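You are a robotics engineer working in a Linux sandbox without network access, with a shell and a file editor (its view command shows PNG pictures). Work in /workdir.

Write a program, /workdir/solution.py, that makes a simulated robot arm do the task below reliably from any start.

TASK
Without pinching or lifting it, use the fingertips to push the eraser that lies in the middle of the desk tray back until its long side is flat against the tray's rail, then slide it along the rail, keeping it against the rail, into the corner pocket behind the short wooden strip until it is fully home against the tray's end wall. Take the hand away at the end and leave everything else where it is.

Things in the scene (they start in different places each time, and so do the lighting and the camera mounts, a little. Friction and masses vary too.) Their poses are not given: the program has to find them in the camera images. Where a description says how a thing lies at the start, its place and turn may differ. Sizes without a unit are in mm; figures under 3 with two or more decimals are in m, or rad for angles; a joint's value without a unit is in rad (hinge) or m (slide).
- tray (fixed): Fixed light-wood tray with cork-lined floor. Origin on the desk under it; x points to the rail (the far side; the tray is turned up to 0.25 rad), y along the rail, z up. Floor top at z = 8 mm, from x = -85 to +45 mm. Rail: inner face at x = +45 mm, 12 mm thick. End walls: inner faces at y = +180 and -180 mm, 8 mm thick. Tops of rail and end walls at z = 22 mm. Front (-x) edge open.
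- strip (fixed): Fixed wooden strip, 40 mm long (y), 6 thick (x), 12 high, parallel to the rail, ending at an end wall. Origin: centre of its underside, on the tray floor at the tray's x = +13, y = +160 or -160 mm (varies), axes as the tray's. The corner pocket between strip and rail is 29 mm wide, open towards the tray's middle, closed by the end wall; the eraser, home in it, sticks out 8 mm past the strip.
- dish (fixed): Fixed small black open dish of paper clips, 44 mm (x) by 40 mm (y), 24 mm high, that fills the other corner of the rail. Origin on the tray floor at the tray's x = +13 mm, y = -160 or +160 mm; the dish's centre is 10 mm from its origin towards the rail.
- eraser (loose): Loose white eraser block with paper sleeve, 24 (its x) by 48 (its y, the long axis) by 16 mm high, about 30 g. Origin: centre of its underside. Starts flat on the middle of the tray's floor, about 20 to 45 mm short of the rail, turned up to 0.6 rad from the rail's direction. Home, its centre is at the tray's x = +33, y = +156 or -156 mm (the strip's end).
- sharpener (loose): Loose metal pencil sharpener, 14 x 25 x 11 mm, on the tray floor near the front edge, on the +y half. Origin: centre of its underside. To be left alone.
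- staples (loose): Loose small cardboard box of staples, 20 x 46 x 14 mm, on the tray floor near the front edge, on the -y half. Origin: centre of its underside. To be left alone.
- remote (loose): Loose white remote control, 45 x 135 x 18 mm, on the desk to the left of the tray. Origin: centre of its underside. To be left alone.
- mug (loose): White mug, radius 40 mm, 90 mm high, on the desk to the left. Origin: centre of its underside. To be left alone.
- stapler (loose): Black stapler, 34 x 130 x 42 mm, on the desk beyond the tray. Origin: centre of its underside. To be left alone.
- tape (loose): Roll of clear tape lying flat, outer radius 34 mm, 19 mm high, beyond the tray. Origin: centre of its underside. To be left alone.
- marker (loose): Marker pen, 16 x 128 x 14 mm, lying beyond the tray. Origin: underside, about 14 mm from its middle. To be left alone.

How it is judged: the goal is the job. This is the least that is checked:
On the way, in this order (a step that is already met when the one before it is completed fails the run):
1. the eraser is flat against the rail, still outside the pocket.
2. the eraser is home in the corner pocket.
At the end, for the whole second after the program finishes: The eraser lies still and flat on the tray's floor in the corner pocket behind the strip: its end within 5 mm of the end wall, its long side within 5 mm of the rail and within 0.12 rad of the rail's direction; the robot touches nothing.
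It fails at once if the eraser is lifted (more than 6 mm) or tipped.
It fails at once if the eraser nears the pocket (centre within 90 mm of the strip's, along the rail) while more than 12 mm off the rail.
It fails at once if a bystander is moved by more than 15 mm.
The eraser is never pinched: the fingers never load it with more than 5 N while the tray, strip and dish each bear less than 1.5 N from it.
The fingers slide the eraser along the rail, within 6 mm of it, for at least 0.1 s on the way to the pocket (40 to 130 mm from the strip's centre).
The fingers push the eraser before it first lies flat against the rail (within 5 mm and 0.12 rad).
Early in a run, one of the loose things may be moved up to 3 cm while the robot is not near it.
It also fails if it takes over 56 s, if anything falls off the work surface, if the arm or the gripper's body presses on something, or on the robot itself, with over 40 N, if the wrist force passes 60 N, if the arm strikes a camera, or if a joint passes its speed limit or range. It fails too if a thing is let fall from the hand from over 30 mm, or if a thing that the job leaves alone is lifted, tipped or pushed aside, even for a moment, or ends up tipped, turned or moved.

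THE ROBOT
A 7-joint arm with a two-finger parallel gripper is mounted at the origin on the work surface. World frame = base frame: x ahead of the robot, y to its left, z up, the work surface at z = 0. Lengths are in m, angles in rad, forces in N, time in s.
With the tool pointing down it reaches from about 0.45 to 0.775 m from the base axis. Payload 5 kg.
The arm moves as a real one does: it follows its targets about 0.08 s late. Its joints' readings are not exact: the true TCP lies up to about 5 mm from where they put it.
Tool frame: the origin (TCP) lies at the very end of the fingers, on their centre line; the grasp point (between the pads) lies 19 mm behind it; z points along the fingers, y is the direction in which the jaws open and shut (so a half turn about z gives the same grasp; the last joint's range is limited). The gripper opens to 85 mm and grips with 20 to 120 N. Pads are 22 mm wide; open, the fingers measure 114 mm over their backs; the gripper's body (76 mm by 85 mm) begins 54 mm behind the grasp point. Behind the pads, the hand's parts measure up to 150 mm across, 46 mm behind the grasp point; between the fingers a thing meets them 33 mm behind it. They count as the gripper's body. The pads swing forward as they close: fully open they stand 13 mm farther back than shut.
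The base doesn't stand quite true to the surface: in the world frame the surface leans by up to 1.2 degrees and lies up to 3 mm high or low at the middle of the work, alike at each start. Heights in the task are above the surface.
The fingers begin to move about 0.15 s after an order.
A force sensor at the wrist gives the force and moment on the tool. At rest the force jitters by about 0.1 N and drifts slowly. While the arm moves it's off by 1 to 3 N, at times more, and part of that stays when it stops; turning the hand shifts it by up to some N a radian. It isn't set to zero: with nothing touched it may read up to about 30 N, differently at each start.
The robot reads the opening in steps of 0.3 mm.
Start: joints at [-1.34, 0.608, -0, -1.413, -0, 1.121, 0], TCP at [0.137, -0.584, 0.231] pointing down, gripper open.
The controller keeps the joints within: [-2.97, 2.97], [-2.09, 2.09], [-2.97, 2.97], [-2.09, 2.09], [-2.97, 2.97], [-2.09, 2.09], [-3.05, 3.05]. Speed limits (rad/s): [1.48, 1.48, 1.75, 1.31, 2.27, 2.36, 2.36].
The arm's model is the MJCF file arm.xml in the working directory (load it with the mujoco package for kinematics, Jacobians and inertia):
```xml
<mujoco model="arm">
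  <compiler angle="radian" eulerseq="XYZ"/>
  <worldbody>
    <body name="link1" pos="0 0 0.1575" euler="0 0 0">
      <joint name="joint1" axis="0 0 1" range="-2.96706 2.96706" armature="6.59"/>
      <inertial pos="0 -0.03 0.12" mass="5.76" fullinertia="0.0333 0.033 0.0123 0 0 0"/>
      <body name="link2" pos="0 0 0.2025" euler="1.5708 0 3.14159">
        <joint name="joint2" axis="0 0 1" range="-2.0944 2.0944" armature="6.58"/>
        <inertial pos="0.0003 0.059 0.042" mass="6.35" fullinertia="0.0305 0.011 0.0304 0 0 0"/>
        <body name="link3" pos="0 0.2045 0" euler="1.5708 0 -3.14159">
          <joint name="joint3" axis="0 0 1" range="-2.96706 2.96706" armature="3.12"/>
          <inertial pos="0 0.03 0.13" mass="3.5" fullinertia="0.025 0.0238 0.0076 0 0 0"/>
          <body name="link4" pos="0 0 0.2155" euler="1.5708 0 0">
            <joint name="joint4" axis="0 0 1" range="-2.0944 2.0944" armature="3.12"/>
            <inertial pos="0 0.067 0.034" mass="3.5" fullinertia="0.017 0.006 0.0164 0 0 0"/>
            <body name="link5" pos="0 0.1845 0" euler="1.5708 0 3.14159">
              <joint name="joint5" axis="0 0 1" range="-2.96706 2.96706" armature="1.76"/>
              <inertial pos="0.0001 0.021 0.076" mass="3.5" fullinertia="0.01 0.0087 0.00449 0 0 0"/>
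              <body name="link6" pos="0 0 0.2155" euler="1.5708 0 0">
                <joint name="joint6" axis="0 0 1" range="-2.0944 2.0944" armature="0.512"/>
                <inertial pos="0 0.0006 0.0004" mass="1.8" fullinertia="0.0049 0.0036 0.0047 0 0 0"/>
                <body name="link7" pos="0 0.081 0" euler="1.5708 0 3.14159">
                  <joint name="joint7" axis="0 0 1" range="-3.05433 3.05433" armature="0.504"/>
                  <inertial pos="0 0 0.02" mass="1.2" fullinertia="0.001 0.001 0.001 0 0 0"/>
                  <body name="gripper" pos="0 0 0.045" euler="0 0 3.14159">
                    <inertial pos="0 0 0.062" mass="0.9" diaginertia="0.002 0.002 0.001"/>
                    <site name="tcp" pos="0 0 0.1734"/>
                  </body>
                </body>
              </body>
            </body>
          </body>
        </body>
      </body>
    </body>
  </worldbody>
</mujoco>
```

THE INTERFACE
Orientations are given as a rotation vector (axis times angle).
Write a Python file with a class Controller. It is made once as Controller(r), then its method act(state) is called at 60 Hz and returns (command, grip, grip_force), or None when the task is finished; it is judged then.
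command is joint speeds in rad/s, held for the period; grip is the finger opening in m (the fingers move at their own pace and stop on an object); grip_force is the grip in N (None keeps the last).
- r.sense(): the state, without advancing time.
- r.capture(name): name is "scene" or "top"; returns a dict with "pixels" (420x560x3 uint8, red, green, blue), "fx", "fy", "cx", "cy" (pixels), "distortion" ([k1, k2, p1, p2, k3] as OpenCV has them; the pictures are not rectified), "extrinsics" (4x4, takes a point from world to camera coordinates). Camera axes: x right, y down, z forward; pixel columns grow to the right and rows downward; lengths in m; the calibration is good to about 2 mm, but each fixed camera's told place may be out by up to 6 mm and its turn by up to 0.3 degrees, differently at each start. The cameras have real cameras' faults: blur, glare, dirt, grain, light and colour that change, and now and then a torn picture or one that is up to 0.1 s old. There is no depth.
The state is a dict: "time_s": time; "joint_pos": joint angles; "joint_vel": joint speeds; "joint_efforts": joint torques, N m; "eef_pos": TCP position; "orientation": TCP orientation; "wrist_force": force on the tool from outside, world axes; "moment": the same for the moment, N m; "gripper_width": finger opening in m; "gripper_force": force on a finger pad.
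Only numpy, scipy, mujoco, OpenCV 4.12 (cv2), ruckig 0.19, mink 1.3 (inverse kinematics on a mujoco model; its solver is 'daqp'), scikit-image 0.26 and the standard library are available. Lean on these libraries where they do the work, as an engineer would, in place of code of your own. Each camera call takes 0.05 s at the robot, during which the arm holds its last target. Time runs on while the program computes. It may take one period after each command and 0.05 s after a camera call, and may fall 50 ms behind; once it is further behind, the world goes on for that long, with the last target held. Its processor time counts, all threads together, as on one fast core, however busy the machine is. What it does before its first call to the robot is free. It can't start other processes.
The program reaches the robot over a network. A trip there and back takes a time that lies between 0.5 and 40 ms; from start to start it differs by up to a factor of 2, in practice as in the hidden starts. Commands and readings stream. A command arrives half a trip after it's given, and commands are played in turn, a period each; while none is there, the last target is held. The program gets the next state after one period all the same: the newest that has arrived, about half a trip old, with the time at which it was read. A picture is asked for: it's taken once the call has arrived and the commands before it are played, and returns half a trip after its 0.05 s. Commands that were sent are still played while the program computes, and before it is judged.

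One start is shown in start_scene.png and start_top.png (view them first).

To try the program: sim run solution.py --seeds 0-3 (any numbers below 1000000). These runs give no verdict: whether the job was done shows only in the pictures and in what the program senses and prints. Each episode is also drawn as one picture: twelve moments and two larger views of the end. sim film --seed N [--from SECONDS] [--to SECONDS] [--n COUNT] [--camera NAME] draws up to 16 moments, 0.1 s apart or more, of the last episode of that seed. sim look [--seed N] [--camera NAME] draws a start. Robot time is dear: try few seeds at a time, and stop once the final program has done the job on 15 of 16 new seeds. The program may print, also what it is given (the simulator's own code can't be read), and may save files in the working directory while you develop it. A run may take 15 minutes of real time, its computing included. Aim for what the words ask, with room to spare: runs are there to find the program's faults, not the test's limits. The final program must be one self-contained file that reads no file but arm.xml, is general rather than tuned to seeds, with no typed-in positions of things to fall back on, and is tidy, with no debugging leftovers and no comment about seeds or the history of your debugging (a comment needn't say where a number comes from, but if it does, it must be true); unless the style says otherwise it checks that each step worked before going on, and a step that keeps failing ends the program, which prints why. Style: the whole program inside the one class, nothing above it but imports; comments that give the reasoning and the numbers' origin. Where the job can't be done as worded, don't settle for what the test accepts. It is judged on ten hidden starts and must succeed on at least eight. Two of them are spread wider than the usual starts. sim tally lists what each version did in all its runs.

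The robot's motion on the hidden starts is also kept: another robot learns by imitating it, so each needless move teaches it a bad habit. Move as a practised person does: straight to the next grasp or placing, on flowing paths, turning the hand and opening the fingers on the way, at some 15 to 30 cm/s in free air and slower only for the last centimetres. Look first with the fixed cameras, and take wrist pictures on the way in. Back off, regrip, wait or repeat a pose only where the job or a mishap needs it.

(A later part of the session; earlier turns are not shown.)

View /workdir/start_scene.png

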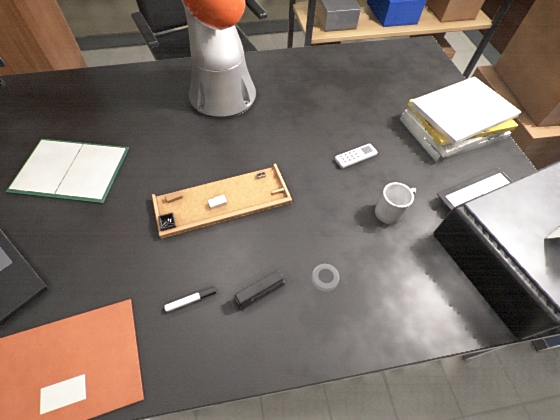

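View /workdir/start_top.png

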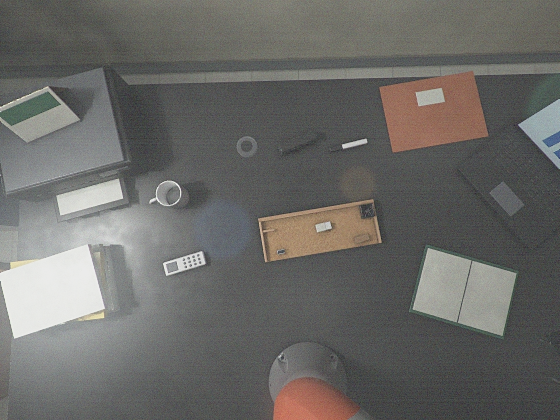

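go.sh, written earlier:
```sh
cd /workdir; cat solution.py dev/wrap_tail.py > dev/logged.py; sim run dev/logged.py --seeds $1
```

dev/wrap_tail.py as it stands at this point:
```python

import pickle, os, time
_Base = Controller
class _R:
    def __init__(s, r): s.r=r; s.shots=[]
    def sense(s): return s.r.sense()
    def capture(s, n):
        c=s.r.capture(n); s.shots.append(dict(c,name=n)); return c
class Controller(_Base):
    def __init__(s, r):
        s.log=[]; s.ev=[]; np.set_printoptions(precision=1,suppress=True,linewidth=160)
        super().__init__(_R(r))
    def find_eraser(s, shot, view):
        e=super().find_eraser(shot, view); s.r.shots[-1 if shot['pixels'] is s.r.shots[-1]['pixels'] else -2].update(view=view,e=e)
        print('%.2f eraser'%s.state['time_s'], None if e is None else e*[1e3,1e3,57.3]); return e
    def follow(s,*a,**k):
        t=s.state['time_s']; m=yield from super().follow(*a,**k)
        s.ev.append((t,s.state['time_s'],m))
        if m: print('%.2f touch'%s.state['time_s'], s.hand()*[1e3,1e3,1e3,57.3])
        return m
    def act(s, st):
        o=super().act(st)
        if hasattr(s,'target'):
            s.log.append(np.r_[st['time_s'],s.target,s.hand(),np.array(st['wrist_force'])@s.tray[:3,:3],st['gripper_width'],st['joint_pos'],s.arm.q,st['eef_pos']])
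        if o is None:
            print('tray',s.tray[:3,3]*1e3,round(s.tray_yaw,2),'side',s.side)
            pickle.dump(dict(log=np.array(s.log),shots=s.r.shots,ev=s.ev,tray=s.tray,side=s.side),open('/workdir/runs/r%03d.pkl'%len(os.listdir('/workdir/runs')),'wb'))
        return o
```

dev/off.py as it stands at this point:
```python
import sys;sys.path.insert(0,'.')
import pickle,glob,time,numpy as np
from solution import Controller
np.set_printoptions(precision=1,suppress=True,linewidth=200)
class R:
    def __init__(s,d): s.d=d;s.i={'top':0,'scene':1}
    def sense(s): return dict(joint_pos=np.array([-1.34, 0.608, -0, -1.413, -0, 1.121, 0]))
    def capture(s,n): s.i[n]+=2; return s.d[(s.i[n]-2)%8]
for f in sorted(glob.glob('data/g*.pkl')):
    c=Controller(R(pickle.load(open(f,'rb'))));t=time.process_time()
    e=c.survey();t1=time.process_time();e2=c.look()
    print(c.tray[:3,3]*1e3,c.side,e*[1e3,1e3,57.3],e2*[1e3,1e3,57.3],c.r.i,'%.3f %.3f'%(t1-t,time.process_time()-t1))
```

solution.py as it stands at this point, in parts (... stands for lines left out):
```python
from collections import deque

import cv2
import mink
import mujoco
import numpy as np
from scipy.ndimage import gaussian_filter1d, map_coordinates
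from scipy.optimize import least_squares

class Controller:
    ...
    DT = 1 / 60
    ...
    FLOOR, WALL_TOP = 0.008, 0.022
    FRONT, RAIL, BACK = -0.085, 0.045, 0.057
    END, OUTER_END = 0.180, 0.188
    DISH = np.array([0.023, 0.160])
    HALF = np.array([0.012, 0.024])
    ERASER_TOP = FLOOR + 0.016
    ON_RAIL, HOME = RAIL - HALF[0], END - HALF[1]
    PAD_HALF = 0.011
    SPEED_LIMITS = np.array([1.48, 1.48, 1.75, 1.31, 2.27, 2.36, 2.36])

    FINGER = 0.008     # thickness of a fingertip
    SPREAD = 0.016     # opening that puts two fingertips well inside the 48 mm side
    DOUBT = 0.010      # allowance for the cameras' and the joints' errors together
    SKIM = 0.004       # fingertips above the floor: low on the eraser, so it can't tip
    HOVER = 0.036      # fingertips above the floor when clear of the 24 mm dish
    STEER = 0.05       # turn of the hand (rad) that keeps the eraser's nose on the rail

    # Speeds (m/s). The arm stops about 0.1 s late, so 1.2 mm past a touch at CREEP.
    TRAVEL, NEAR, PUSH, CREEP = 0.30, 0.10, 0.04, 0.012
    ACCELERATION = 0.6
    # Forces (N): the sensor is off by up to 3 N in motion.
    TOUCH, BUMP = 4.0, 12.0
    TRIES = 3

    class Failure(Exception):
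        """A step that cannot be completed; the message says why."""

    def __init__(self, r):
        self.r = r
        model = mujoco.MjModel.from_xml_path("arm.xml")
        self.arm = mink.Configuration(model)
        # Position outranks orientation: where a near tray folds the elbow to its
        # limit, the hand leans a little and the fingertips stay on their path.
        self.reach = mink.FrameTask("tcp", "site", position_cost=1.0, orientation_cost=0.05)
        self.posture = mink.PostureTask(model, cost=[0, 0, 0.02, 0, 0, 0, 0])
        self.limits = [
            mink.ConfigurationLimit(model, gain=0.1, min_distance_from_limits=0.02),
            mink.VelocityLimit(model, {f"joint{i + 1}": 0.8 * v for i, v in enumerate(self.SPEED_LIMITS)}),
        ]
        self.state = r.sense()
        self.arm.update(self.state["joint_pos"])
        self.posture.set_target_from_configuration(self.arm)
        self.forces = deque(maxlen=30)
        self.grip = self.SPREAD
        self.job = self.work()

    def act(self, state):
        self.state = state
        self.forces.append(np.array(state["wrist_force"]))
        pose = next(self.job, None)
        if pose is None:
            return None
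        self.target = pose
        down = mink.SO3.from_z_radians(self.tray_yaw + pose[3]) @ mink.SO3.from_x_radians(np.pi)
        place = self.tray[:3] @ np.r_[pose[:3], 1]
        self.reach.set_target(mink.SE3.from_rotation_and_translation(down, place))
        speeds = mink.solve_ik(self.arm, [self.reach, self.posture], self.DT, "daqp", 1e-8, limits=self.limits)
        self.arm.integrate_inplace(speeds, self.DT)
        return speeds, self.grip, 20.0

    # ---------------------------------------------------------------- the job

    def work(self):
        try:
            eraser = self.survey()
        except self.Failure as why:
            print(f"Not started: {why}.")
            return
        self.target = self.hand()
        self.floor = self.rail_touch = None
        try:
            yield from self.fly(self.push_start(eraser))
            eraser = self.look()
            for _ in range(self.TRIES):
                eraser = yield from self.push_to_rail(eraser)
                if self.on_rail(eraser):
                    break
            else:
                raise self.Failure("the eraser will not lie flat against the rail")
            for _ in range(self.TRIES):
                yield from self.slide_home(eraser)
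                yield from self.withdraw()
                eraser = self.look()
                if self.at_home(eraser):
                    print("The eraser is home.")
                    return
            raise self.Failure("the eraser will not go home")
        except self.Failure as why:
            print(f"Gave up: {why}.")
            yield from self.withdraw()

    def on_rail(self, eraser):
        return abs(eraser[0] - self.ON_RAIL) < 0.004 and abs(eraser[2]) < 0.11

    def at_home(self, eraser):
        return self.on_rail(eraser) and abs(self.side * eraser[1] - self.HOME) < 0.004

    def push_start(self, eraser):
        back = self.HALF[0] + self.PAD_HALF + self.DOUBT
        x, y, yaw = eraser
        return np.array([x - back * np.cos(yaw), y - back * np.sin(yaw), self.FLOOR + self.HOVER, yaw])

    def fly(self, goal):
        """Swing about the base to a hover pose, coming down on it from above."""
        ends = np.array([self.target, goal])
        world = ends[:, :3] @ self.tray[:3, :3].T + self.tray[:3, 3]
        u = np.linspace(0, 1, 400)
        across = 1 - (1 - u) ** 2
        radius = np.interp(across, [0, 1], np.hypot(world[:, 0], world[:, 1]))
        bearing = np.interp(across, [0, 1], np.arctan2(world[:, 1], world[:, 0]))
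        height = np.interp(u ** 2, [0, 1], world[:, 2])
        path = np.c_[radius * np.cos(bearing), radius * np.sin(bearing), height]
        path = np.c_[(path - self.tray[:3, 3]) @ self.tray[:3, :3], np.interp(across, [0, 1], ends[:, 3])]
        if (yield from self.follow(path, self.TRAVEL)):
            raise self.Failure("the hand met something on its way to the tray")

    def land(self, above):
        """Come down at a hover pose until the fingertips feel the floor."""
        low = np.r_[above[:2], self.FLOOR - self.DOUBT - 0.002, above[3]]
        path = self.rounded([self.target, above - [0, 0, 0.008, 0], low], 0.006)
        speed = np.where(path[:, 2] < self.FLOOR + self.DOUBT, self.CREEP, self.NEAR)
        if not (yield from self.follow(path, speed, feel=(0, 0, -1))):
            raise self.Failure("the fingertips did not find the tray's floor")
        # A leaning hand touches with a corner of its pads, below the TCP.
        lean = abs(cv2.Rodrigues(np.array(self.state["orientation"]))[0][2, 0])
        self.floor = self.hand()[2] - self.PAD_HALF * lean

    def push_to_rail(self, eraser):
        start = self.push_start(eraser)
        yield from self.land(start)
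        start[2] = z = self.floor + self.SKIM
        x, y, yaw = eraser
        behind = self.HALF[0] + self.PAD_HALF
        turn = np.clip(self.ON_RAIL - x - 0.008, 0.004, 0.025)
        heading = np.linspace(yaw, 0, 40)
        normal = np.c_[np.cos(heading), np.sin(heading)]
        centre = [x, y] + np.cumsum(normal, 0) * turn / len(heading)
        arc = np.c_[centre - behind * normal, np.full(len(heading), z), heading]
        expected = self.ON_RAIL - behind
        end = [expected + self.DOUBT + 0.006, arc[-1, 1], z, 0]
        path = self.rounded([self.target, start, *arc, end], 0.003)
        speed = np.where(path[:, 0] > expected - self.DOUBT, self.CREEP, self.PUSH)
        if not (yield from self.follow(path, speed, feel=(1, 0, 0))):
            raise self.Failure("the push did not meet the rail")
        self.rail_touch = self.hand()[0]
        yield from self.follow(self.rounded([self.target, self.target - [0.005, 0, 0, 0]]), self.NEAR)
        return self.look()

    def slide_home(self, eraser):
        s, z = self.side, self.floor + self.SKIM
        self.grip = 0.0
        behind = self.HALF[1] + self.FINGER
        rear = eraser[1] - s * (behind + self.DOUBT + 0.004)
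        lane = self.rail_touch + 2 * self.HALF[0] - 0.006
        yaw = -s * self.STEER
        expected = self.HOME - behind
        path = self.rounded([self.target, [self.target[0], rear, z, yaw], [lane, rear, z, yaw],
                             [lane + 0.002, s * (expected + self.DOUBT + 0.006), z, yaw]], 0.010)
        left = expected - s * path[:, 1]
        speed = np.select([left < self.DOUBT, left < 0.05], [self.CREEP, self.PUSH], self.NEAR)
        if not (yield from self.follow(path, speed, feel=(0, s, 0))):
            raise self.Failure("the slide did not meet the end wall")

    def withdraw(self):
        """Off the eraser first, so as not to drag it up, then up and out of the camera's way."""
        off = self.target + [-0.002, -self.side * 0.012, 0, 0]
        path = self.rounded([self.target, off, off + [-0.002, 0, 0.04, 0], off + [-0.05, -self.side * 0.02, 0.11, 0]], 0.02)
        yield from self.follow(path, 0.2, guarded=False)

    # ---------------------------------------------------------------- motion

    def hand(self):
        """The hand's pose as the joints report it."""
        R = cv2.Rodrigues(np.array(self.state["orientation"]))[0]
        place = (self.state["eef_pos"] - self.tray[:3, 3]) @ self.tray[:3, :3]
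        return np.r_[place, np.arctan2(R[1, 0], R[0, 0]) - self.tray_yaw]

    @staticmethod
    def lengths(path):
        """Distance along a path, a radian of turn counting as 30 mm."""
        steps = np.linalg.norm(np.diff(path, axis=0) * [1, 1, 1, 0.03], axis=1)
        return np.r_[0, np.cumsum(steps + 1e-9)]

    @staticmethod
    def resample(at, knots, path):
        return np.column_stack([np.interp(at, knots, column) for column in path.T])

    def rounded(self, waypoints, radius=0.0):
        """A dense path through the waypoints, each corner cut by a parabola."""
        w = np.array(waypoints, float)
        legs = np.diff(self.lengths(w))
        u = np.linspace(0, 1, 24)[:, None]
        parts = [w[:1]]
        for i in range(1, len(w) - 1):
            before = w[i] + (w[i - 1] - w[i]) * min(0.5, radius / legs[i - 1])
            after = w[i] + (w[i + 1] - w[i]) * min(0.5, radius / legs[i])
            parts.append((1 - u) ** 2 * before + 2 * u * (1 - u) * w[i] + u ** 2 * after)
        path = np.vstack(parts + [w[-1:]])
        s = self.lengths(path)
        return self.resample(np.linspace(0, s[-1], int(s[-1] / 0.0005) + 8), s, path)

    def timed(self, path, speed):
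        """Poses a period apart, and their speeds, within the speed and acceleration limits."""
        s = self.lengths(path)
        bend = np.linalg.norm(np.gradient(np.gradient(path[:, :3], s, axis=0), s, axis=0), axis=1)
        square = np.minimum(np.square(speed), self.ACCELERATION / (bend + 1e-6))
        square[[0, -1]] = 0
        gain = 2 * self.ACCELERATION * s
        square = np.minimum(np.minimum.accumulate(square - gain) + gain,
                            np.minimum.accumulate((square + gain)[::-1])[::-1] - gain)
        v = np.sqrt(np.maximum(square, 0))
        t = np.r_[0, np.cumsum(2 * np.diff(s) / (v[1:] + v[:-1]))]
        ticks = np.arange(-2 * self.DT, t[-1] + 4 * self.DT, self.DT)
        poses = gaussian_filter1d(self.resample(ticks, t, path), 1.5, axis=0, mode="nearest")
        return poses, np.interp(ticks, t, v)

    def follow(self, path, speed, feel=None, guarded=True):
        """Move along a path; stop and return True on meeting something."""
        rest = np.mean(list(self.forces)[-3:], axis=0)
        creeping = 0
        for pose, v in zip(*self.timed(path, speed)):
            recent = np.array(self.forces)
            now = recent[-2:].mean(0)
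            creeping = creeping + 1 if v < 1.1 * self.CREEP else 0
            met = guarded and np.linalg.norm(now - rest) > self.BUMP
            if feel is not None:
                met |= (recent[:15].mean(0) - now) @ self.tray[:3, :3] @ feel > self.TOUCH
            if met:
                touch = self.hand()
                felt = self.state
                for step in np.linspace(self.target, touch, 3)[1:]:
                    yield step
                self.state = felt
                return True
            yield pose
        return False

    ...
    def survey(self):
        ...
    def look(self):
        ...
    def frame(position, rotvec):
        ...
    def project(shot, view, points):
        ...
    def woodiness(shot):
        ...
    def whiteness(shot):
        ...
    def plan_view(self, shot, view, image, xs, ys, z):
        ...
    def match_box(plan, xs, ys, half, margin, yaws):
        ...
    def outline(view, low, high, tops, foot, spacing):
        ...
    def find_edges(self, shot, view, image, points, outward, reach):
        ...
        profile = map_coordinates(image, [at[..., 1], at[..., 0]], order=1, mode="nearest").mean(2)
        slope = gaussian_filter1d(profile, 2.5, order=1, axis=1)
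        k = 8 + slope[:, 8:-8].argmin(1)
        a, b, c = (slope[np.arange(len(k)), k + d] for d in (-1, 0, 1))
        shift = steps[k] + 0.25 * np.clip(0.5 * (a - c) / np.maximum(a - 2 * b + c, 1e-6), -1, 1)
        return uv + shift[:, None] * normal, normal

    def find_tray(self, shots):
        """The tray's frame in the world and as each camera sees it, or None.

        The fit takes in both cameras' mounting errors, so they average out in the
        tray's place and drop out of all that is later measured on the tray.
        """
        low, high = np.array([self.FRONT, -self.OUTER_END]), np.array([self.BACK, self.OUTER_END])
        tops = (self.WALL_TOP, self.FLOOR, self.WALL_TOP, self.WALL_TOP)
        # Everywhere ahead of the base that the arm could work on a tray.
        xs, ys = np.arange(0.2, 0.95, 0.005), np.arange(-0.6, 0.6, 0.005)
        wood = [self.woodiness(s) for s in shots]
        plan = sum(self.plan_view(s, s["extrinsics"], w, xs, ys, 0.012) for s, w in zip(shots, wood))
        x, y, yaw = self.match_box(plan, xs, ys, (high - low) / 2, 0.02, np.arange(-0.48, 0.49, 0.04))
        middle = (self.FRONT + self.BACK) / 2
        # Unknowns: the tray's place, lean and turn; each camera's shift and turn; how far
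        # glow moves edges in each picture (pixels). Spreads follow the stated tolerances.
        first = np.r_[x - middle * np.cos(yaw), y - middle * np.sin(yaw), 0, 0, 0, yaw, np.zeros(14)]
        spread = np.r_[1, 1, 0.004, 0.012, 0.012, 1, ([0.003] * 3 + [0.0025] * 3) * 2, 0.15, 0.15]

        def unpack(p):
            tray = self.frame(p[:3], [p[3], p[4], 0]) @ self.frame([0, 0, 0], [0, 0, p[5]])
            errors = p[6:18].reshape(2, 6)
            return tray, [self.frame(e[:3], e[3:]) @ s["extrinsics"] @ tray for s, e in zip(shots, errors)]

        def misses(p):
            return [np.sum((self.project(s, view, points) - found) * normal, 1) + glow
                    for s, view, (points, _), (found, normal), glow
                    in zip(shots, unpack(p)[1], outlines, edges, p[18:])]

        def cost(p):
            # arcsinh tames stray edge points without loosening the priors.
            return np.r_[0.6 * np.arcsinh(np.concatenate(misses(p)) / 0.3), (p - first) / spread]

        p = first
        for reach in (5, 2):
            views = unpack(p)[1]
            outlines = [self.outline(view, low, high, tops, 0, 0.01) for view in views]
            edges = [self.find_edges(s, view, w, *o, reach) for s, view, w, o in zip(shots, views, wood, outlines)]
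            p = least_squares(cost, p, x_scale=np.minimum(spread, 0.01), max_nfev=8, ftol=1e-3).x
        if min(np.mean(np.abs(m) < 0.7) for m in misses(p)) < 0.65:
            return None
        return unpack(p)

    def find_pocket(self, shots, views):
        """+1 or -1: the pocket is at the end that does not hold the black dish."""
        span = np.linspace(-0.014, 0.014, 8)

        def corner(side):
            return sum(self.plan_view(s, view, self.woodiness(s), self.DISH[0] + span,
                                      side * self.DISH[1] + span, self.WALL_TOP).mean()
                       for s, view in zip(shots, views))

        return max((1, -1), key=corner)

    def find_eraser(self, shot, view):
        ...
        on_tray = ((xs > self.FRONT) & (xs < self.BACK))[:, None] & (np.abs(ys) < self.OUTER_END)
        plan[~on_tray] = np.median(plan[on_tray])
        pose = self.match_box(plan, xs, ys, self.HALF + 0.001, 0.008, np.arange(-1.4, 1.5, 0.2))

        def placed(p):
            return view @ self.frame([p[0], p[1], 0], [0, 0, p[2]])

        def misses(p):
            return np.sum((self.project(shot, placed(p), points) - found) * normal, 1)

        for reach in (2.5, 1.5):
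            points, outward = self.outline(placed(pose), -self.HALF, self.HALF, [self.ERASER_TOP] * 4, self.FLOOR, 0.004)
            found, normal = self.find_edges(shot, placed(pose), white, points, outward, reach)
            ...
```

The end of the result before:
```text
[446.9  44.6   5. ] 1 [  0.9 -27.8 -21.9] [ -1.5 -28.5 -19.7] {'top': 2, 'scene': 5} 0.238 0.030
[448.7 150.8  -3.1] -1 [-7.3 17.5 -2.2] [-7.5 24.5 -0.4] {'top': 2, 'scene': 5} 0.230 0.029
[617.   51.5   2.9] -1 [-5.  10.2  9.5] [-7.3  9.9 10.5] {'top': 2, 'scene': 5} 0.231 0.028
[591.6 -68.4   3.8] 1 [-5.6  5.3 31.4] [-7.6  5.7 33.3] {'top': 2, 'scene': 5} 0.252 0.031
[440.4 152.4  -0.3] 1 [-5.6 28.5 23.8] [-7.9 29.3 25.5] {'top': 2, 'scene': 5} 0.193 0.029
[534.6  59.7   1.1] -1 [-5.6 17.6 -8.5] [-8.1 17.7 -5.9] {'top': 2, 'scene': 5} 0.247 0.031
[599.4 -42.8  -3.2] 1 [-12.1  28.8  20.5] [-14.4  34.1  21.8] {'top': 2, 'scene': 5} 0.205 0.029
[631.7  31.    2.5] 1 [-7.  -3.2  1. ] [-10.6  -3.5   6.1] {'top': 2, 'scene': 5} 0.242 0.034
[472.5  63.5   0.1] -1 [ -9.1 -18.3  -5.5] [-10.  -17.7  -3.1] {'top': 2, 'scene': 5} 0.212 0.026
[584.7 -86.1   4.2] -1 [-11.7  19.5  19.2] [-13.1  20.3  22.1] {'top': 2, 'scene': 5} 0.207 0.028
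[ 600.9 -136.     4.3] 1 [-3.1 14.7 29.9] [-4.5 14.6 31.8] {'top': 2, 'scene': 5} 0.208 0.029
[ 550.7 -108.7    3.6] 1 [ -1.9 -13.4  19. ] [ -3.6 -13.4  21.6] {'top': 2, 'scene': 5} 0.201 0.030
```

```bash
cd /workdir; bash dev/go.sh 3; ls pics
cat > dev/plot.py <<'E'
import sys,pickle,numpy as np,cv2
sys.path.insert(0,'.')
from solution import Controller as C
def panel(t,Y,title,w=1500,h=230):
    im=np.full((h,w,3),255,np.uint8);lo,hi=Y.min(),Y.max()+1e-9
    X=lambda t_:(t_-t[0])/(t[-1]-t[0])*(w-1)
    for k in range(int(t[0])+1,int(t[-1])+1):
        cv2.line(im,(int(X(k)),0),(int(X(k)),h),(220,220,220));cv2.putText(im,str(k),(int(X(k)),h-3),0,.4,(0,0,0))
    for y,c in zip(Y.T,[(0,0,220),(0,160,0),(220,0,0),(0,0,0),(200,0,200),(0,200,200),(200,200,0)]):
        cv2.polylines(im,[np.int32(np.c_[X(t),(hi-y)/(hi-lo)*(h-20)+10])],False,c)
    cv2.putText(im,f'{title} [{lo:.2f},{hi:.2f}]',(5,15),0,.5,(0,0,0));return im
d=pickle.load(open('runs/r%03d.pkl'%int(sys.argv[1]),'rb'));L=d['log'];t=L[:,0]
P=[panel(t,L[:,9:12]-L[0,9:12],'F'),panel(t,np.clip(L[:,1:4]-L[:,5:8],-.004,.004)*1e3,'err'),panel(t,np.clip(L[:,5:8],-.15,.15)*1e3,'pos'),panel(t,np.gradient(L[:,13:20],axis=0)*60,'qd')]
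T=[]
for s in d['shots']:
    if 'view' not in s: continue
    u0=C.project(s,s['view'],np.array([0,0,.01])).astype(int)-[83,45]
    im=cv2.resize(s['pixels'][u0[1]:u0[1]+90,u0[0]:u0[0]+166,::-1],None,fx=3,fy=3,interpolation=cv2.INTER_CUBIC);T.append(np.pad(im,((0,0),(0,2),(0,0))))
T+=[T[0]*0]*(-len(T)%3)
cv2.imwrite('dev/plot.png',np.vstack(P+[np.hstack(T[k:k+3]) for k in range(0,len(T),3)]))
E
python3 dev/plot.py 0
```

```text
seed 3: ran (13.92 s)
  peaks (forces smoothed over 0.04 s; joint_speed as a share of its limit): {'wrist_N': 21.93, 'joint_speed': 0.34}
  printed:
    0.00 eraser [-5.6  5.3 31.4]
    3.27 eraser [-7.3  5.5 33.1]
    4.41 touch [-34.9 -12.5  11.7  33.1]
    4.41 touch [-34.9 -12.5  11.7  33.1]
    4.51 touch [-34.9 -12.5  11.8  33.1]
    4.51 eraser [-7.4  5.6 33.2]
    4.51 touch [-34.9 -12.5  11.8  33.1]
    7.13 touch [11.7 12.6 15.7 -0. ]
    7.45 eraser [30.9 10.   2.4]
    11.28 touch [ 31.4 122.2  15.7  -2.9]
    12.56 eraser [ 32.  155.6   1.9]
    The eraser is home.
    tray [591.6 -68.4   3.8] 0.04 side 1
seed 3 drawn, picture: /workdir/pics/film_13_3.png
1 run
film_13_3.png
```

View /workdir/pics/film_13_3.png

View /workdir/dev/plot.png

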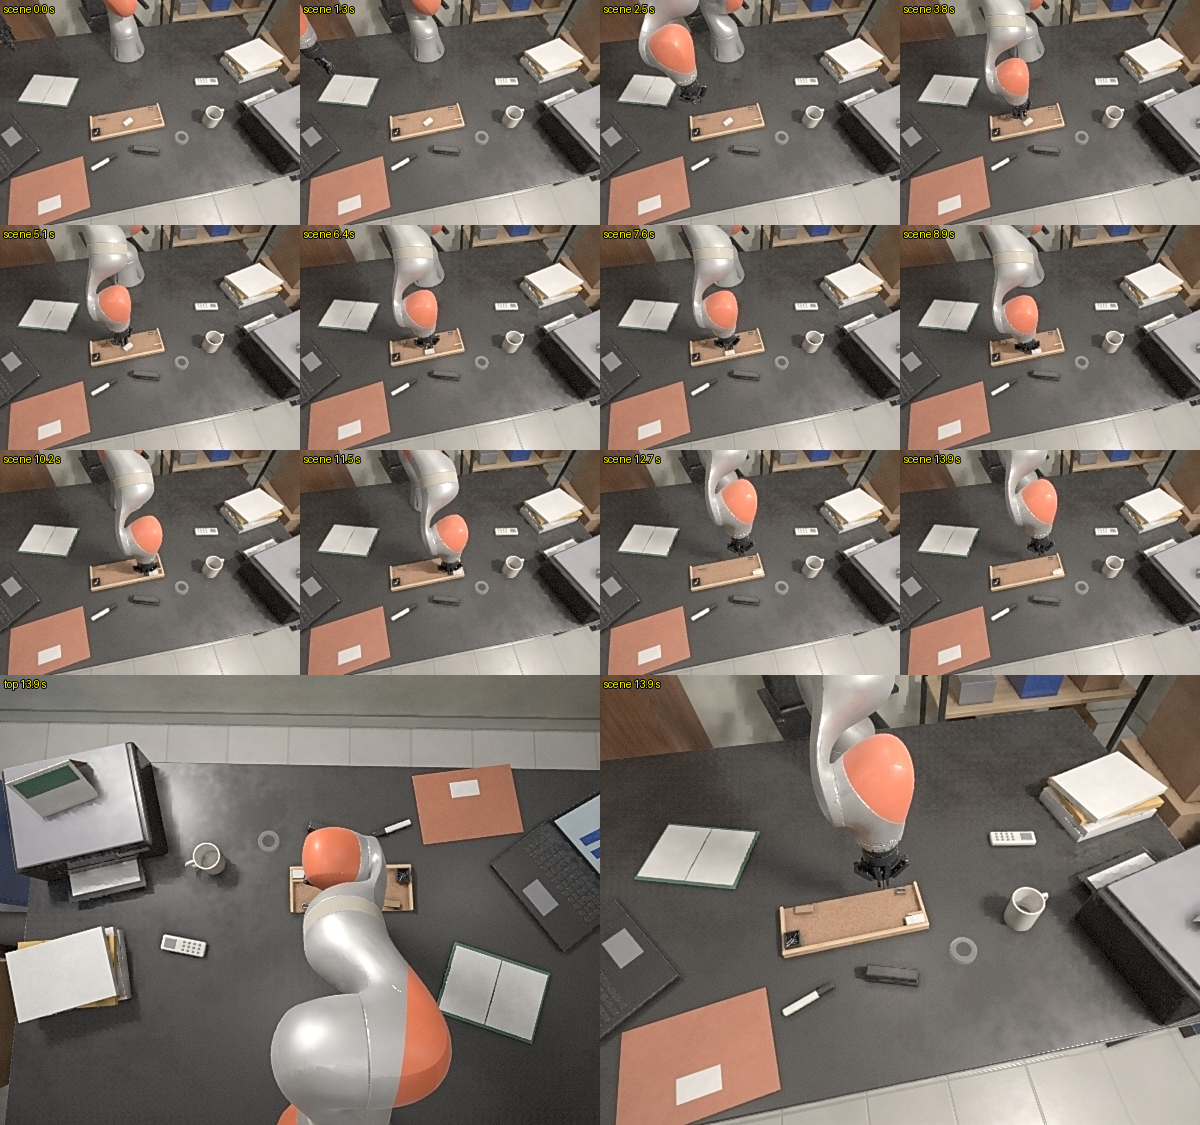

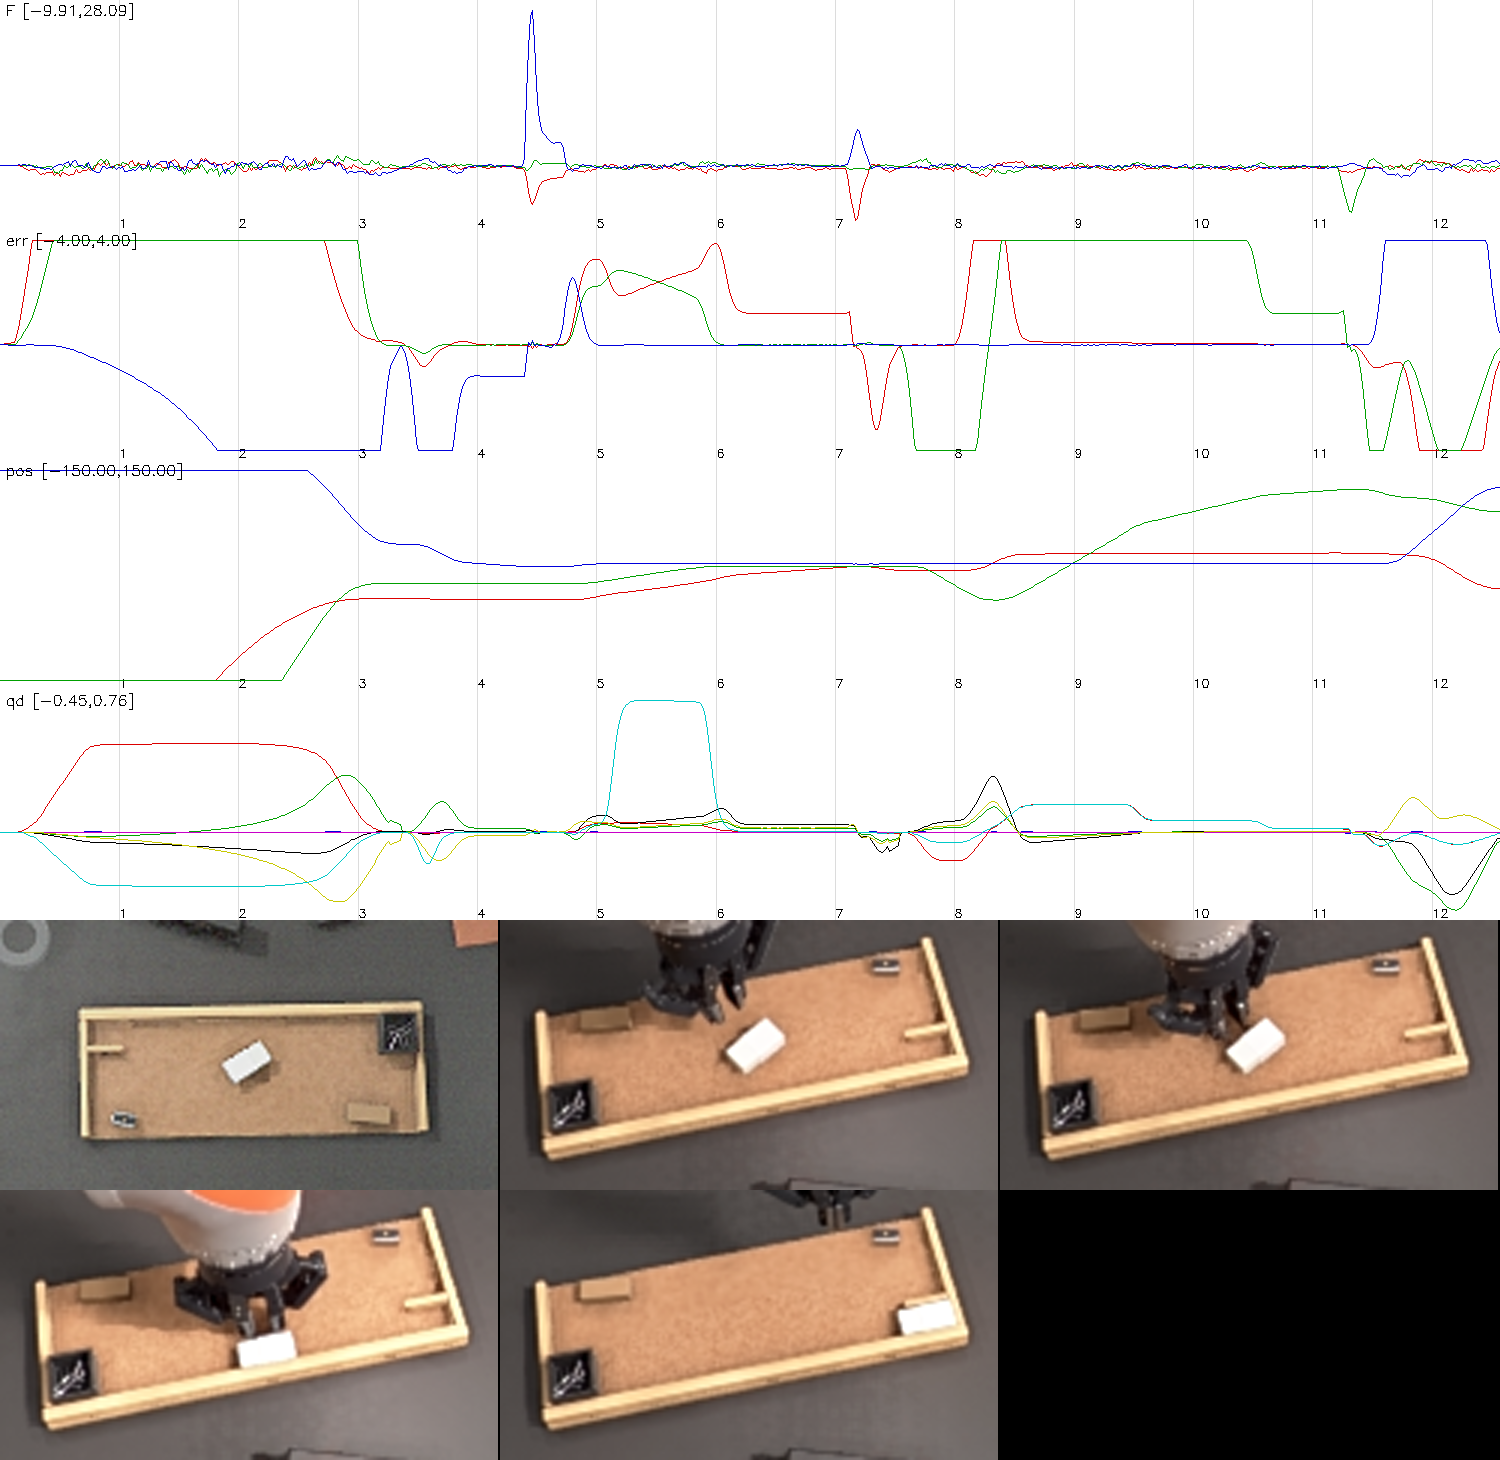

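```bash
cd /workdir; python3 - <<'E'
s=open('solution.py').read()
a=s.index("    FINGER = 0.008"); b=s.index("    class Failure")
s=s[:a]+'''    FINGER = 0.008     # thickness of a fingertip, roughly; the touch finds the rest
    SPREAD = 0.016     # opening that puts two fingertips well inside the 48 mm side
    DOUBT = 0.010      # allowance for the cameras' and the joints' errors together
    SKIM = 0.004       # fingertips above the floor: low on the eraser, so it can't tip
    HOVER = 0.036      # fingertips above the floor: the 24 mm dish, DOUBT and a little
    STEER = 0.05       # turn of the hand (rad) that keeps the eraser's nose on the rail

    # Speeds (m/s). The arm stops about 0.1 s late, so it creeps where a touch is due,
    # and slowest onto the floor, which it meets with its stiffest side.
    TRAVEL, NEAR, PUSH, CREEP, SETTLE = 0.30, 0.10, 0.05, 0.018, 0.011
    ACCELERATION = 0.6
    # Forces (N) that stop a move: against it when creeping; against it at speed, where
    # the sensor is off by 3 N and more; from any side. The eraser itself drags 0.3 N.
    TOUCH, KNOCK, SCRAPE = 3.0, 7.0, 14.0
    TRIES = 3

'''+s[b:]
s=s.replace("from collections import deque\n\n","")
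s=s.replace("        self.forces = deque(maxlen=30)\n","        self.tare = np.array(self.state[\"wrist_force\"])\n")
s=s.replace('''        self.forces.append(np.array(state["wrist_force"]))
''','''        # The zero follows the sensor's drift at 2 N/s, too slowly to swallow a touch.
        self.tare += np.clip(state["wrist_force"] - self.tare, -2 * self.DT, 2 * self.DT)
''')
a=s.index("    def work(self)"); b=s.index("    # ---------------------------------------------------------------- motion")
s=s[:a]+'''    def work(self):
        try:
            eraser = self.survey()
        except self.Failure as why:
            print(f"Not started: {why}.")
            return
        self.target = self.hand()
        self.floor = self.rail_touch = None
        for _ in range(self.TRIES):
            trouble = None
            try:
                if self.rail_touch is not None and (self.on_rail(eraser) or self.in_pocket(eraser)):
                    lead_in = self.over_the_top(eraser)
                else:
                    eraser = yield from self.push_to_rail(eraser)
                    lead_in = self.round_the_corner(eraser)
                eraser = yield from self.slide_home(lead_in)
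            except self.Failure as why:
                trouble = why
            yield from self.withdraw()
            eraser = self.look(eraser)
            if self.at_home(eraser):
                print("The eraser is home.")
                return
            print(f"Not home: {trouble or 'the picture shows the eraser short of its place'}.")
        print(f"Gave up after {self.TRIES} tries.")

    # The task's 5 mm and 0.12 rad, a little tightened.
    def on_rail(self, eraser):
        return abs(eraser[0] - self.ON_RAIL) < 0.004 and abs(eraser[2]) < 0.11

    def at_home(self, eraser):
        return self.on_rail(eraser) and abs(self.side * eraser[1] - self.HOME) < 0.004

    def in_pocket(self, eraser):
        """The nose is well past the strip's tip, so only a push from behind can help."""
        return self.side * eraser[1] > self.HOME - self.STRIP + 0.005

    def push_start(self, eraser):
        """The hover pose behind the eraser, square to its long side."""
        back = self.HALF[0] + self.PAD_HALF + self.DOUBT + 0.002
        x, y, yaw = eraser
        return np.array([x - back * np.cos(yaw), y - back * np.sin(yaw), self.FLOOR + self.HOVER, yaw])

    def fly(self, goal):
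        """Swing about the base to a hover pose, coming down on it from above."""
        ends = np.array([self.target, goal])
        world = ends[:, :3] @ self.tray[:3, :3].T + self.tray[:3, 3]
        u = np.linspace(0, 1, 400)
        across = 1 - (1 - u) ** 2
        radius = np.interp(across, [0, 1], np.hypot(world[:, 0], world[:, 1]))
        bearing = np.interp(across, [0, 1], np.arctan2(world[:, 1], world[:, 0]))
        height = np.interp(u ** 2, [0, 1], world[:, 2])
        path = np.c_[radius * np.cos(bearing), radius * np.sin(bearing), height]
        path = np.c_[(path - self.tray[:3, 3]) @ self.tray[:3, :3], np.interp(across, [0, 1], ends[:, 3])]
        if (yield from self.follow(path, self.TRAVEL)) is not None:
            raise self.Failure("the hand met something on its way to the tray")

    def land(self, above):
        """Come down at a hover pose until the fingertips feel the floor."""
        low = np.r_[above[:2], self.FLOOR - self.DOUBT - 0.004, above[3]]
        path = self.rounded([self.target, above - [0, 0, 0.006, 0], low], 0.006)
        speed = self.easing(path[:, 2] - self.FLOOR, self.SETTLE, self.NEAR)
        touch = yield from self.follow(path, speed)
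        if touch is None or touch[2] > self.FLOOR + self.DOUBT + 0.003:
            raise self.Failure("the fingertips did not come down on the tray's floor")
        # A leaning hand touches with a corner of its pads, below the TCP.
        lean = abs(cv2.Rodrigues(np.array(self.state["orientation"]))[0][2, 0])
        self.floor = touch[2] - self.PAD_HALF * lean

    def push_to_rail(self, eraser):
        """Push the long side with two fingertips, steering it square on the way to the rail."""
        self.grip = self.SPREAD
        yield from self.fly(self.push_start(eraser))
        # The eraser may have been moved while the hand was still far off.
        eraser = self.look(eraser)
        start = self.push_start(eraser)
        yield from self.land(start)
        start[2] = z = self.floor + self.SKIM

        # The eraser's centre goes where its face points, so the fingers need not slip
        # on it; the turn is over 8 mm before the rail.
        x, y, yaw = eraser
        behind = self.HALF[0] + self.PAD_HALF
        turn = np.clip(self.ON_RAIL - x - 0.008, 0.004, 0.025)
        heading = np.linspace(yaw, 0, 40)
        normal = np.c_[np.cos(heading), np.sin(heading)]
        centre = [x, y] + np.cumsum(normal, 0) * turn / len(heading)
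        arc = np.c_[centre - behind * normal, np.full(len(heading), z), heading]
        due = self.ON_RAIL - behind
        end = [due + self.DOUBT + 0.008, arc[-1, 1], z, 0]
        path = self.rounded([self.target, start, *arc, end], 0.004)
        touch = yield from self.follow(path, self.easing(due - path[:, 0], self.CREEP, self.PUSH))
        if touch is None or touch[0] < due - self.DOUBT - 0.004:
            raise self.Failure("the push did not end at the rail")
        eraser = self.look(np.array([self.ON_RAIL, centre[-1, 1], 0]))
        if not self.on_rail(eraser):
            raise self.Failure("the eraser does not lie flat against the rail")
        self.rail_touch = touch[0]
        return eraser

    def slide_start(self, eraser):
        """The pose behind the eraser's end, with the pads' edge 6 mm off the rail.

        The pads then cover the part of the end that is away from the rail and, turned
        by STEER, bear on its outer corner: that swings the nose towards the rail.
        """
        back = self.HALF[1] + self.FINGER + self.DOUBT + 0.005
        return np.array([self.rail_touch + 2 * self.HALF[0] - 0.006, eraser[1] - self.side * back,
                         self.floor + self.SKIM, -self.side * self.STEER])

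    def round_the_corner(self, eraser):
        start = self.slide_start(eraser)
        clear = self.rail_touch - 0.005
        return [[clear, self.target[1] - self.side * 0.006, start[2], 0], np.r_[clear, start[1:]], start]

    def over_the_top(self, eraser):
        start = self.slide_start(eraser)
        return [start + [0, 0, self.HOVER, 0], start]

    def slide_home(self, lead_in):
        """Push the end with the shut fingers until the end wall is felt."""
        self.grip = 0.0
        due = self.HOME - self.HALF[1] - self.FINGER
        # Closing in on the rail by 2 mm, the fingers draw the eraser's tail against it too.
        end = lead_in[-1] + [0.002, 0, 0, 0]
        end[1] = self.side * (due + self.DOUBT + 0.008)
        path = self.rounded([self.target, *lead_in, end], 0.010)
        left = due - self.side * path[:, 1]
        # Down to pushing speed before the nose enters the pocket.
        speed = self.easing(left, self.CREEP, np.where(left < self.STRIP + self.DOUBT, self.PUSH, self.NEAR))
        touch = yield from self.follow(path, speed)
        if touch is None or self.side * touch[1] < due - self.DOUBT - 0.004:
            raise self.Failure("the slide did not end at the end wall")
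        return np.array([self.ON_RAIL, self.side * self.HOME, 0])

    def withdraw(self):
        """Off the eraser first, so as not to drag it up, then up and out of the camera's way."""
        off = self.target - np.r_[0.012 * self.heading, 0]
        off[2] = max(off[2], self.target[2])
        away = off + [-0.04, -self.side * 0.02, 0.11, 0]
        path = self.rounded([self.target, off, off + [0, 0, 0.04, 0], away], 0.02)
        for pose in self.timed(path, 0.2)[0]:
            yield pose

'''+s[b:]
s=s.replace("    DISH = np","    STRIP = 0.040\n    DISH = np")
a=s.index("    def follow(self"); b=s.index("    @staticmethod\n    def frame")
s=s[:a]+'''    def easing(self, left, slow, fast):
        """Speed with `left` to go to a surface: `slow` within DOUBT of it, easing down to that."""
        return np.clip(slow + 6 * (left - self.DOUBT), slow, fast)

    def follow(self, path, speed):
        """Move along a path. On meeting something, ease off it and return the pose of the touch."""
        for tick, (pose, v) in enumerate(zip(*self.timed(path, speed))):
            step = pose[:3] - self.target[:3]
            if np.linalg.norm(step) > 1e-5:
                self.heading = step / np.linalg.norm(step)
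            force = (self.state["wrist_force"] - self.tare) @ self.tray[:3, :3]
            limit = self.TOUCH if v < 1.5 * self.CREEP else self.KNOCK
            # For the first 0.25 s the last touch is still dying away.
            if tick > 15 and (-force @ self.heading > limit or np.linalg.norm(force) > self.SCRAPE):
                touch = self.hand()
                relief = np.r_[touch[:3] - 0.001 * self.heading, self.target[3]]
                yield from np.linspace(self.target, relief, 4)[1:]
                return touch
            yield pose
        return None

    # ---------------------------------------------------------------- vision

    def survey(self):
        """Find the tray, the pocket's side and the eraser before the arm hides anything."""
        for _ in range(2 * self.TRIES):
            shots = [self.r.capture(name) for name in ("top", "scene")]
            fit = self.find_tray(shots)
            if fit is not None:
                self.tray, views, eraser = fit
                self.tray_yaw = np.arctan2(self.tray[1, 0], self.tray[0, 0])
                self.views = dict(zip(("top", "scene"), views))
                self.side = self.find_pocket(shots, views)
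                return eraser
        raise self.Failure("the tray and the eraser were not found in the pictures")

    def look(self, expected):
        """The eraser's pose now. A picture may be torn or stale, so a surprise must be seen twice.

        The scene camera comes first: from beyond the rail it sees past the hand.
        """
        seen = [expected]
        for name in ("scene", "scene", "top", "scene"):
            eraser = self.find_eraser(self.r.capture(name), self.views[name])
            if eraser is not None:
                if any(np.all(np.abs(eraser - other) < [0.004, 0.004, 0.11]) for other in seen):
                    return eraser
                seen.append(eraser)
        print("No two sightings of the eraser agree; going by where it was last seen or felt.")
        return expected

'''+s[b:]
a=s.index("    def find_tray"); b=s.index("    def find_pocket")
t=s[a:b]
t=t.replace("The tray's frame in the world and as each camera sees it, or None.","The tray's frame in the world and for each camera, and the eraser's pose; or None.")
t=t.replace("# glow moves edges in each picture (pixels). Spreads follow the stated tolerances.","# glow moves edges in each picture (pixels); the eraser's place. The spreads (one\n        # sigma) are about half the stated tolerances.")
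t=t.replace("np.zeros(14)","np.zeros(16)").replace("1, 1, 0.004,","1, 1, 0.002,").replace("0.15, 0.15]","0.15, 0.15, 1, 1]").replace("p[18:])]","p[18:20])]")
a2=t.index("        def misses(p)")
t=t[:a2]+'''        def misses(p, views):
            return [np.sum((self.project(s, view, points) - found) * normal, 1) + glow
                    for s, view, (points, _), (found, normal), glow in zip(shots, views, outlines, edges, p[18:20])]

        def eraser_pixels(views, places):
            return np.ravel([self.project(s, view, np.r_[place[:2], self.ERASER_TOP])
                             for s, view, place in zip(shots, views, places)])

        def cost(p):
            # arcsinh tames stray edge points without loosening the priors.
            views = unpack(p)[1]
            terms = [0.6 * np.arcsinh(np.concatenate(misses(p, views)) / 0.3), (p - first) / spread]
            if tie is not None:
                terms.append((eraser_pixels(views, [p[20:]] * 2) - tie) / 0.1)
            return np.concatenate(terms)

        p, tie = first, None
        for reach in (5, 2):
            views = unpack(p)[1]
            outlines = [self.outline(view, low, high, tops, 0, 0.01) for view in views]
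            edges = [self.find_edges(s, view, w, *o, reach) for s, view, w, o in zip(shots, views, wood, outlines)]
            p = least_squares(cost, p, x_scale=np.minimum(spread, 0.01), max_nfev=8, ftol=1e-3).x
            if tie is None:
                # Both cameras must put the eraser in one place: that holds a camera in
                # line when glare has wiped out one of the end walls.
                views = unpack(p)[1]
                erasers = [self.find_eraser(s, view) for s, view in zip(shots, views)]
                if any(e is None for e in erasers) or np.hypot(*(erasers[0] - erasers[1])[:2]) > 0.015:
                    return None
                tie = eraser_pixels(views, erasers)
                p[20:] = erasers[0][:2]
        tray, views = unpack(p)
        if np.mean(np.abs(np.concatenate(misses(p, views))) < 0.7) < 0.7:
            return None
        return tray, views, np.r_[p[20:], erasers[0][2]]

'''
s=s[:a]+t+s[b:]
open('solution.py','w').write(s)
w=open('dev/wrap_tail.py').read()
w=w.replace("if m: print('%.2f touch'%s.state['time_s'], s.hand()*[1e3,1e3,1e3,57.3])","if m is not None: print('%.2f touch'%s.state['time_s'], m*[1e3,1e3,1e3,57.3])").replace("s.arm.q,st['eef_pos']]","s.arm.q,st['eef_pos'],s.tare@s.tray[:3,:3]]")
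open('dev/wrap_tail.py','w').write(w)
E
cat > dev/off.py <<'E'
import sys;sys.path.insert(0,'.')
import pickle,glob,time,numpy as np
from solution import Controller
np.set_printoptions(precision=1,suppress=True,linewidth=200)
class R:
    def __init__(s,d,k): s.d=d;s.i={'top':2*k,'scene':2*k+1}
    def sense(s): return dict(joint_pos=np.array([-1.34, 0.608, -0, -1.413, -0, 1.121, 0]),wrist_force=np.zeros(3))
    def capture(s,n): s.i[n]+=2; return s.d[(s.i[n]-2)%8]
for f in sorted(glob.glob('data/g*.pkl')):
  for k in range(4):
    c=Controller(R(pickle.load(open(f,'rb')),k));t=time.process_time()
    e=c.survey();t1=time.process_time();e2=c.look(e)
    print(f[5:8],c.tray[:3,3]*1e3,c.tray[2,:2]*57.3,'%.2f'%(c.tray_yaw*57.3),c.side,e*[1e3,1e3,57.3],(e2-e)*[1e3,1e3,57.3],c.r.i['top']//2-k,c.r.i['scene']//2-k,'%.3f %.3f'%(t1-t,time.process_time()-t1))
E
OMP_NUM_THREADS=1 OPENBLAS_NUM_THREADS=1 python3 dev/off.py
```

```text
g00 [446.2  45.    2.7] [ 1.  -0.9] -14.00 1 [  0.9 -28.3 -22. ] [-0.2  0.   2.1] 1 2 0.277 0.027
g00 [446.2  44.9   2.7] [ 1.  -0.8] -14.01 1 [  0.9 -28.2 -21.9] [-0.1  0.   2.1] 1 2 0.266 0.028
g00 [446.   44.9   2.5] [ 1.  -0.8] -14.02 1 [  0.9 -28.2 -21.9] [-0.1  0.   2.2] 1 2 0.252 0.028
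g00 [445.8  44.9   2.4] [ 0.9 -0.8] -14.01 1 [  1.  -28.1 -21.9] [-1.1 -0.4  2.4] 1 2 0.271 0.030
g01 [448.3 154.4  -1.2] [ 0.1 -0.9] 12.94 -1 [-7.3 17.5 -2.2] [-0.   0.   1.9] 1 2 0.309 0.030
g01 [449.1 154.2  -0.9] [ 0.3 -0.8] 12.92 -1 [-7.3 17.3 -2.1] [ 0.5 -0.6  1.5] 1 2 0.270 0.028
g01 [449.5 153.9  -0.8] [ 0.2 -0.8] 12.91 -1 [-7.3 17.3 -2.2] [-0.3  0.2  1.7] 1 2 0.276 0.024
g01 [449.4 154.   -0.8] [ 0.3 -0.7] 12.90 -1 [-7.3 17.3 -2.2] [-0.4  0.3  1.9] 1 2 0.280 0.027
g02 [616.4  51.7   1.9] [ 0.9 -0.4] -11.73 -1 [-5.2 10.1  9.5] [-0.5 -0.1  1.1] 1 2 0.311 0.027
g02 [616.5  51.6   2. ] [ 1.  -0.4] -11.70 -1 [-5.1 10.1  9.3] [-0.4 -0.1  1.4] 1 2 0.300 0.027
g02 [616.5  51.6   2. ] [ 0.9 -0.4] -11.69 -1 [-5.2 10.1  9.4] [-0.7 -0.2  1.2] 1 2 0.301 0.025
g02 [617.   51.6   2.3] [ 0.9 -0.4] -11.69 -1 [-5.2 10.1  9.1] [0.1 0.  1.5] 1 2 0.286 0.029
g03 [591.2 -68.3   2.2] [ 1.  -0.8] 2.40 1 [-5.8  5.5 31.4] [-0.4  0.1  2.2] 1 2 0.302 0.031
g03 [591.3 -68.3   2.3] [ 1.  -0.8] 2.40 1 [-5.8  5.5 31.4] [-1.4  0.4  2.3] 1 2 0.299 0.031
g03 [591.8 -68.    2.9] [ 1.3 -0.7] 2.41 1 [-5.9  5.5 31.5] [ 0.7 -0.3  2.2] 1 2 0.304 0.027
g03 [591.3 -68.3   2.3] [ 1.  -0.8] 2.39 1 [-5.8  5.5 31.4] [-0.3  0.   2.1] 1 2 0.310 0.032
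g04 [440.1 152.4   0. ] [ 0.5 -0.5] -6.37 1 [-5.6 28.8 23.8] [-1.2  0.3  1.9] 1 2 0.255 0.032
g04 [440.5 152.4   0.4] [ 0.5 -0.4] -6.35 1 [-5.6 28.7 23.7] [ 0.7 -0.1  2.1] 1 2 0.254 0.030
g04 [439.9 152.5  -0.1] [ 0.5 -0.5] -6.36 1 [-5.6 28.8 23.7] [-0.2  0.1  2. ] 1 2 0.273 0.031
g04 [439.9 152.5  -0.1] [ 0.5 -0.5] -6.36 1 [-5.6 28.8 23.7] [-0.1  0.2  1.8] 1 2 0.257 0.029
g05 [533.8  60.    0.9] [ 1.  -0.2] -12.18 -1 [-5.8 17.6 -8.5] [-0.3  0.   2.6] 1 2 0.307 0.030
g05 [533.8  59.9   0.9] [ 1.  -0.1] -12.16 -1 [-5.7 17.7 -8.5] [ 0.5 -0.2  2.4] 1 2 0.311 0.031
g05 [533.6  59.9   0.5] [ 0.7 -0.2] -12.13 -1 [-5.7 17.8 -8.5] [-1.5  0.3  2.6] 1 2 0.288 0.033
g05 [533.9  60.    1. ] [ 1.2 -0.2] -12.16 -1 [-5.7 17.6 -8.4] [-0.3 -0.   2.4] 1 2 0.307 0.033
g06 [602.8 -40.9   1.3] [ 1.1 -0.8] -3.28 1 [-12.3  30.4  20.5] [ 0.4 -0.2  1.1] 1 2 0.315 0.030
g06 [605.1 -39.7   2.8] [ 1.2 -0.7] -3.33 1 [-12.4  29.   20.1] [ 0.1 -0.3  1.5] 1 2 0.289 0.027
g06 [604.9 -39.9   2.5] [ 0.9 -0.6] -3.34 1 [-12.4  28.9  19.9] [ 0.1 -0.2  1.8] 1 2 0.248 0.028
g06 [604.7 -40.1   2.3] [ 0.8 -0.7] -3.34 1 [-12.3  29.   19.9] [-1.6  0.5  1.3] 1 2 0.233 0.029
g07 [630.9  31.1   1.9] [ 1.4 -1. ] -7.81 1 [-7.4 -3.3  1. ] [-1.1 -0.1  5.2] 1 2 0.274 0.029
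g07 [631.4  31.1   2.5] [ 1.3 -0.9] -7.79 1 [-7.4 -3.4  1. ] [ 0.1 -0.   4.8] 1 2 0.289 0.028
g07 [630.9  31.1   1.9] [ 1.5 -1. ] -7.81 1 [-7.4 -3.3  1. ] [-0.5 -0.   4.9] 1 2 0.281 0.029
g07 [630.9  31.1   2. ] [ 1.5 -1. ] -7.81 1 [-7.3 -3.3  1. ] [-0.5 -0.   4.9] 1 2 0.283 0.029
g08 [472.4  63.5   0.2] [ 0.7 -0.9] 8.08 -1 [ -9.2 -18.   -5.5] [-0.2  0.1  2.3] 1 2 0.279 0.027
g08 [472.4  63.5   0.3] [ 0.7 -0.9] 8.08 -1 [ -9.2 -18.1  -5.5] [-0.2  0.2  2.4] 1 2 0.295 0.028
g08 [472.4  63.5   0.2] [ 0.7 -0.9] 8.08 -1 [ -9.2 -18.   -5.6] [-0.2  0.1  2.4] 1 2 0.296 0.028
g08 [472.4  63.5   0.2] [ 0.7 -0.9] 8.08 -1 [ -9.2 -18.   -5.6] [-0.2  0.1  2.4] 1 2 0.297 0.028
g09 [584.6 -86.1   2.3] [ 0.6 -0.6] 7.86 -1 [-11.8  20.   19.2] [-0.2  0.1  3. ] 1 2 0.252 0.024
g09 [584.6 -86.1   2.3] [ 0.7 -0.6] 7.91 -1 [-11.7  20.   20.4] [-0.3  0.2  1.9] 1 2 0.255 0.024
g09 [584.6 -86.2   2.3] [ 0.7 -0.6] 7.87 -1 [-11.6  20.   19.2] [-0.6  0.3  3. ] 1 2 0.254 0.024
g09 [584.9 -86.1   2.6] [ 0.7 -0.6] 7.91 -1 [-11.8  20.1  19.8] [ 0.1 -0.   2.4] 1 2 0.256 0.025
g10 [ 600.5 -135.6    2.3] [ 1.1 -0.8] -10.20 1 [-3.2 14.6 29.9] [-0.3 -0.1  2. ] 1 2 0.253 0.028
g10 [ 600.5 -135.6    2.3] [ 1.1 -0.8] -10.20 1 [-3.2 14.6 29.8] [-0.2 -0.   2.1] 1 2 0.252 0.026
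g10 [ 600.3 -135.7    2.1] [ 1.1 -0.8] -10.20 1 [-3.2 14.7 29.8] [-0.3 -0.1  2.2] 1 2 0.250 0.026
g10 [ 600.5 -135.5    2.3] [ 1.1 -0.8] -10.20 1 [-3.2 14.5 30. ] [-0.2 -0.1  2.1] 1 2 0.255 0.027
g11 [ 549.9 -108.5    1.6] [ 0.7 -0.8] -13.36 1 [ -2.  -13.5  19. ] [-0.4 -0.2  2.8] 1 2 0.238 0.025
g11 [ 550.8 -108.     2.3] [ 1.1 -0.7] -13.27 1 [ -2.2 -13.6  18.9] [-0.   0.2  3.1] 1 2 0.266 0.027
g11 [ 549.7 -108.3    1.6] [ 0.4 -0.9] -13.41 1 [ -2.2 -14.   19.2] [-0.   0.2  2.8] 1 2 0.223 0.025
g11 [ 549.9 -108.5    1.6] [ 0.7 -0.8] -13.36 1 [ -2.  -13.5  19. ] [-0.4 -0.2  2.8] 2 3 0.435 0.025
```

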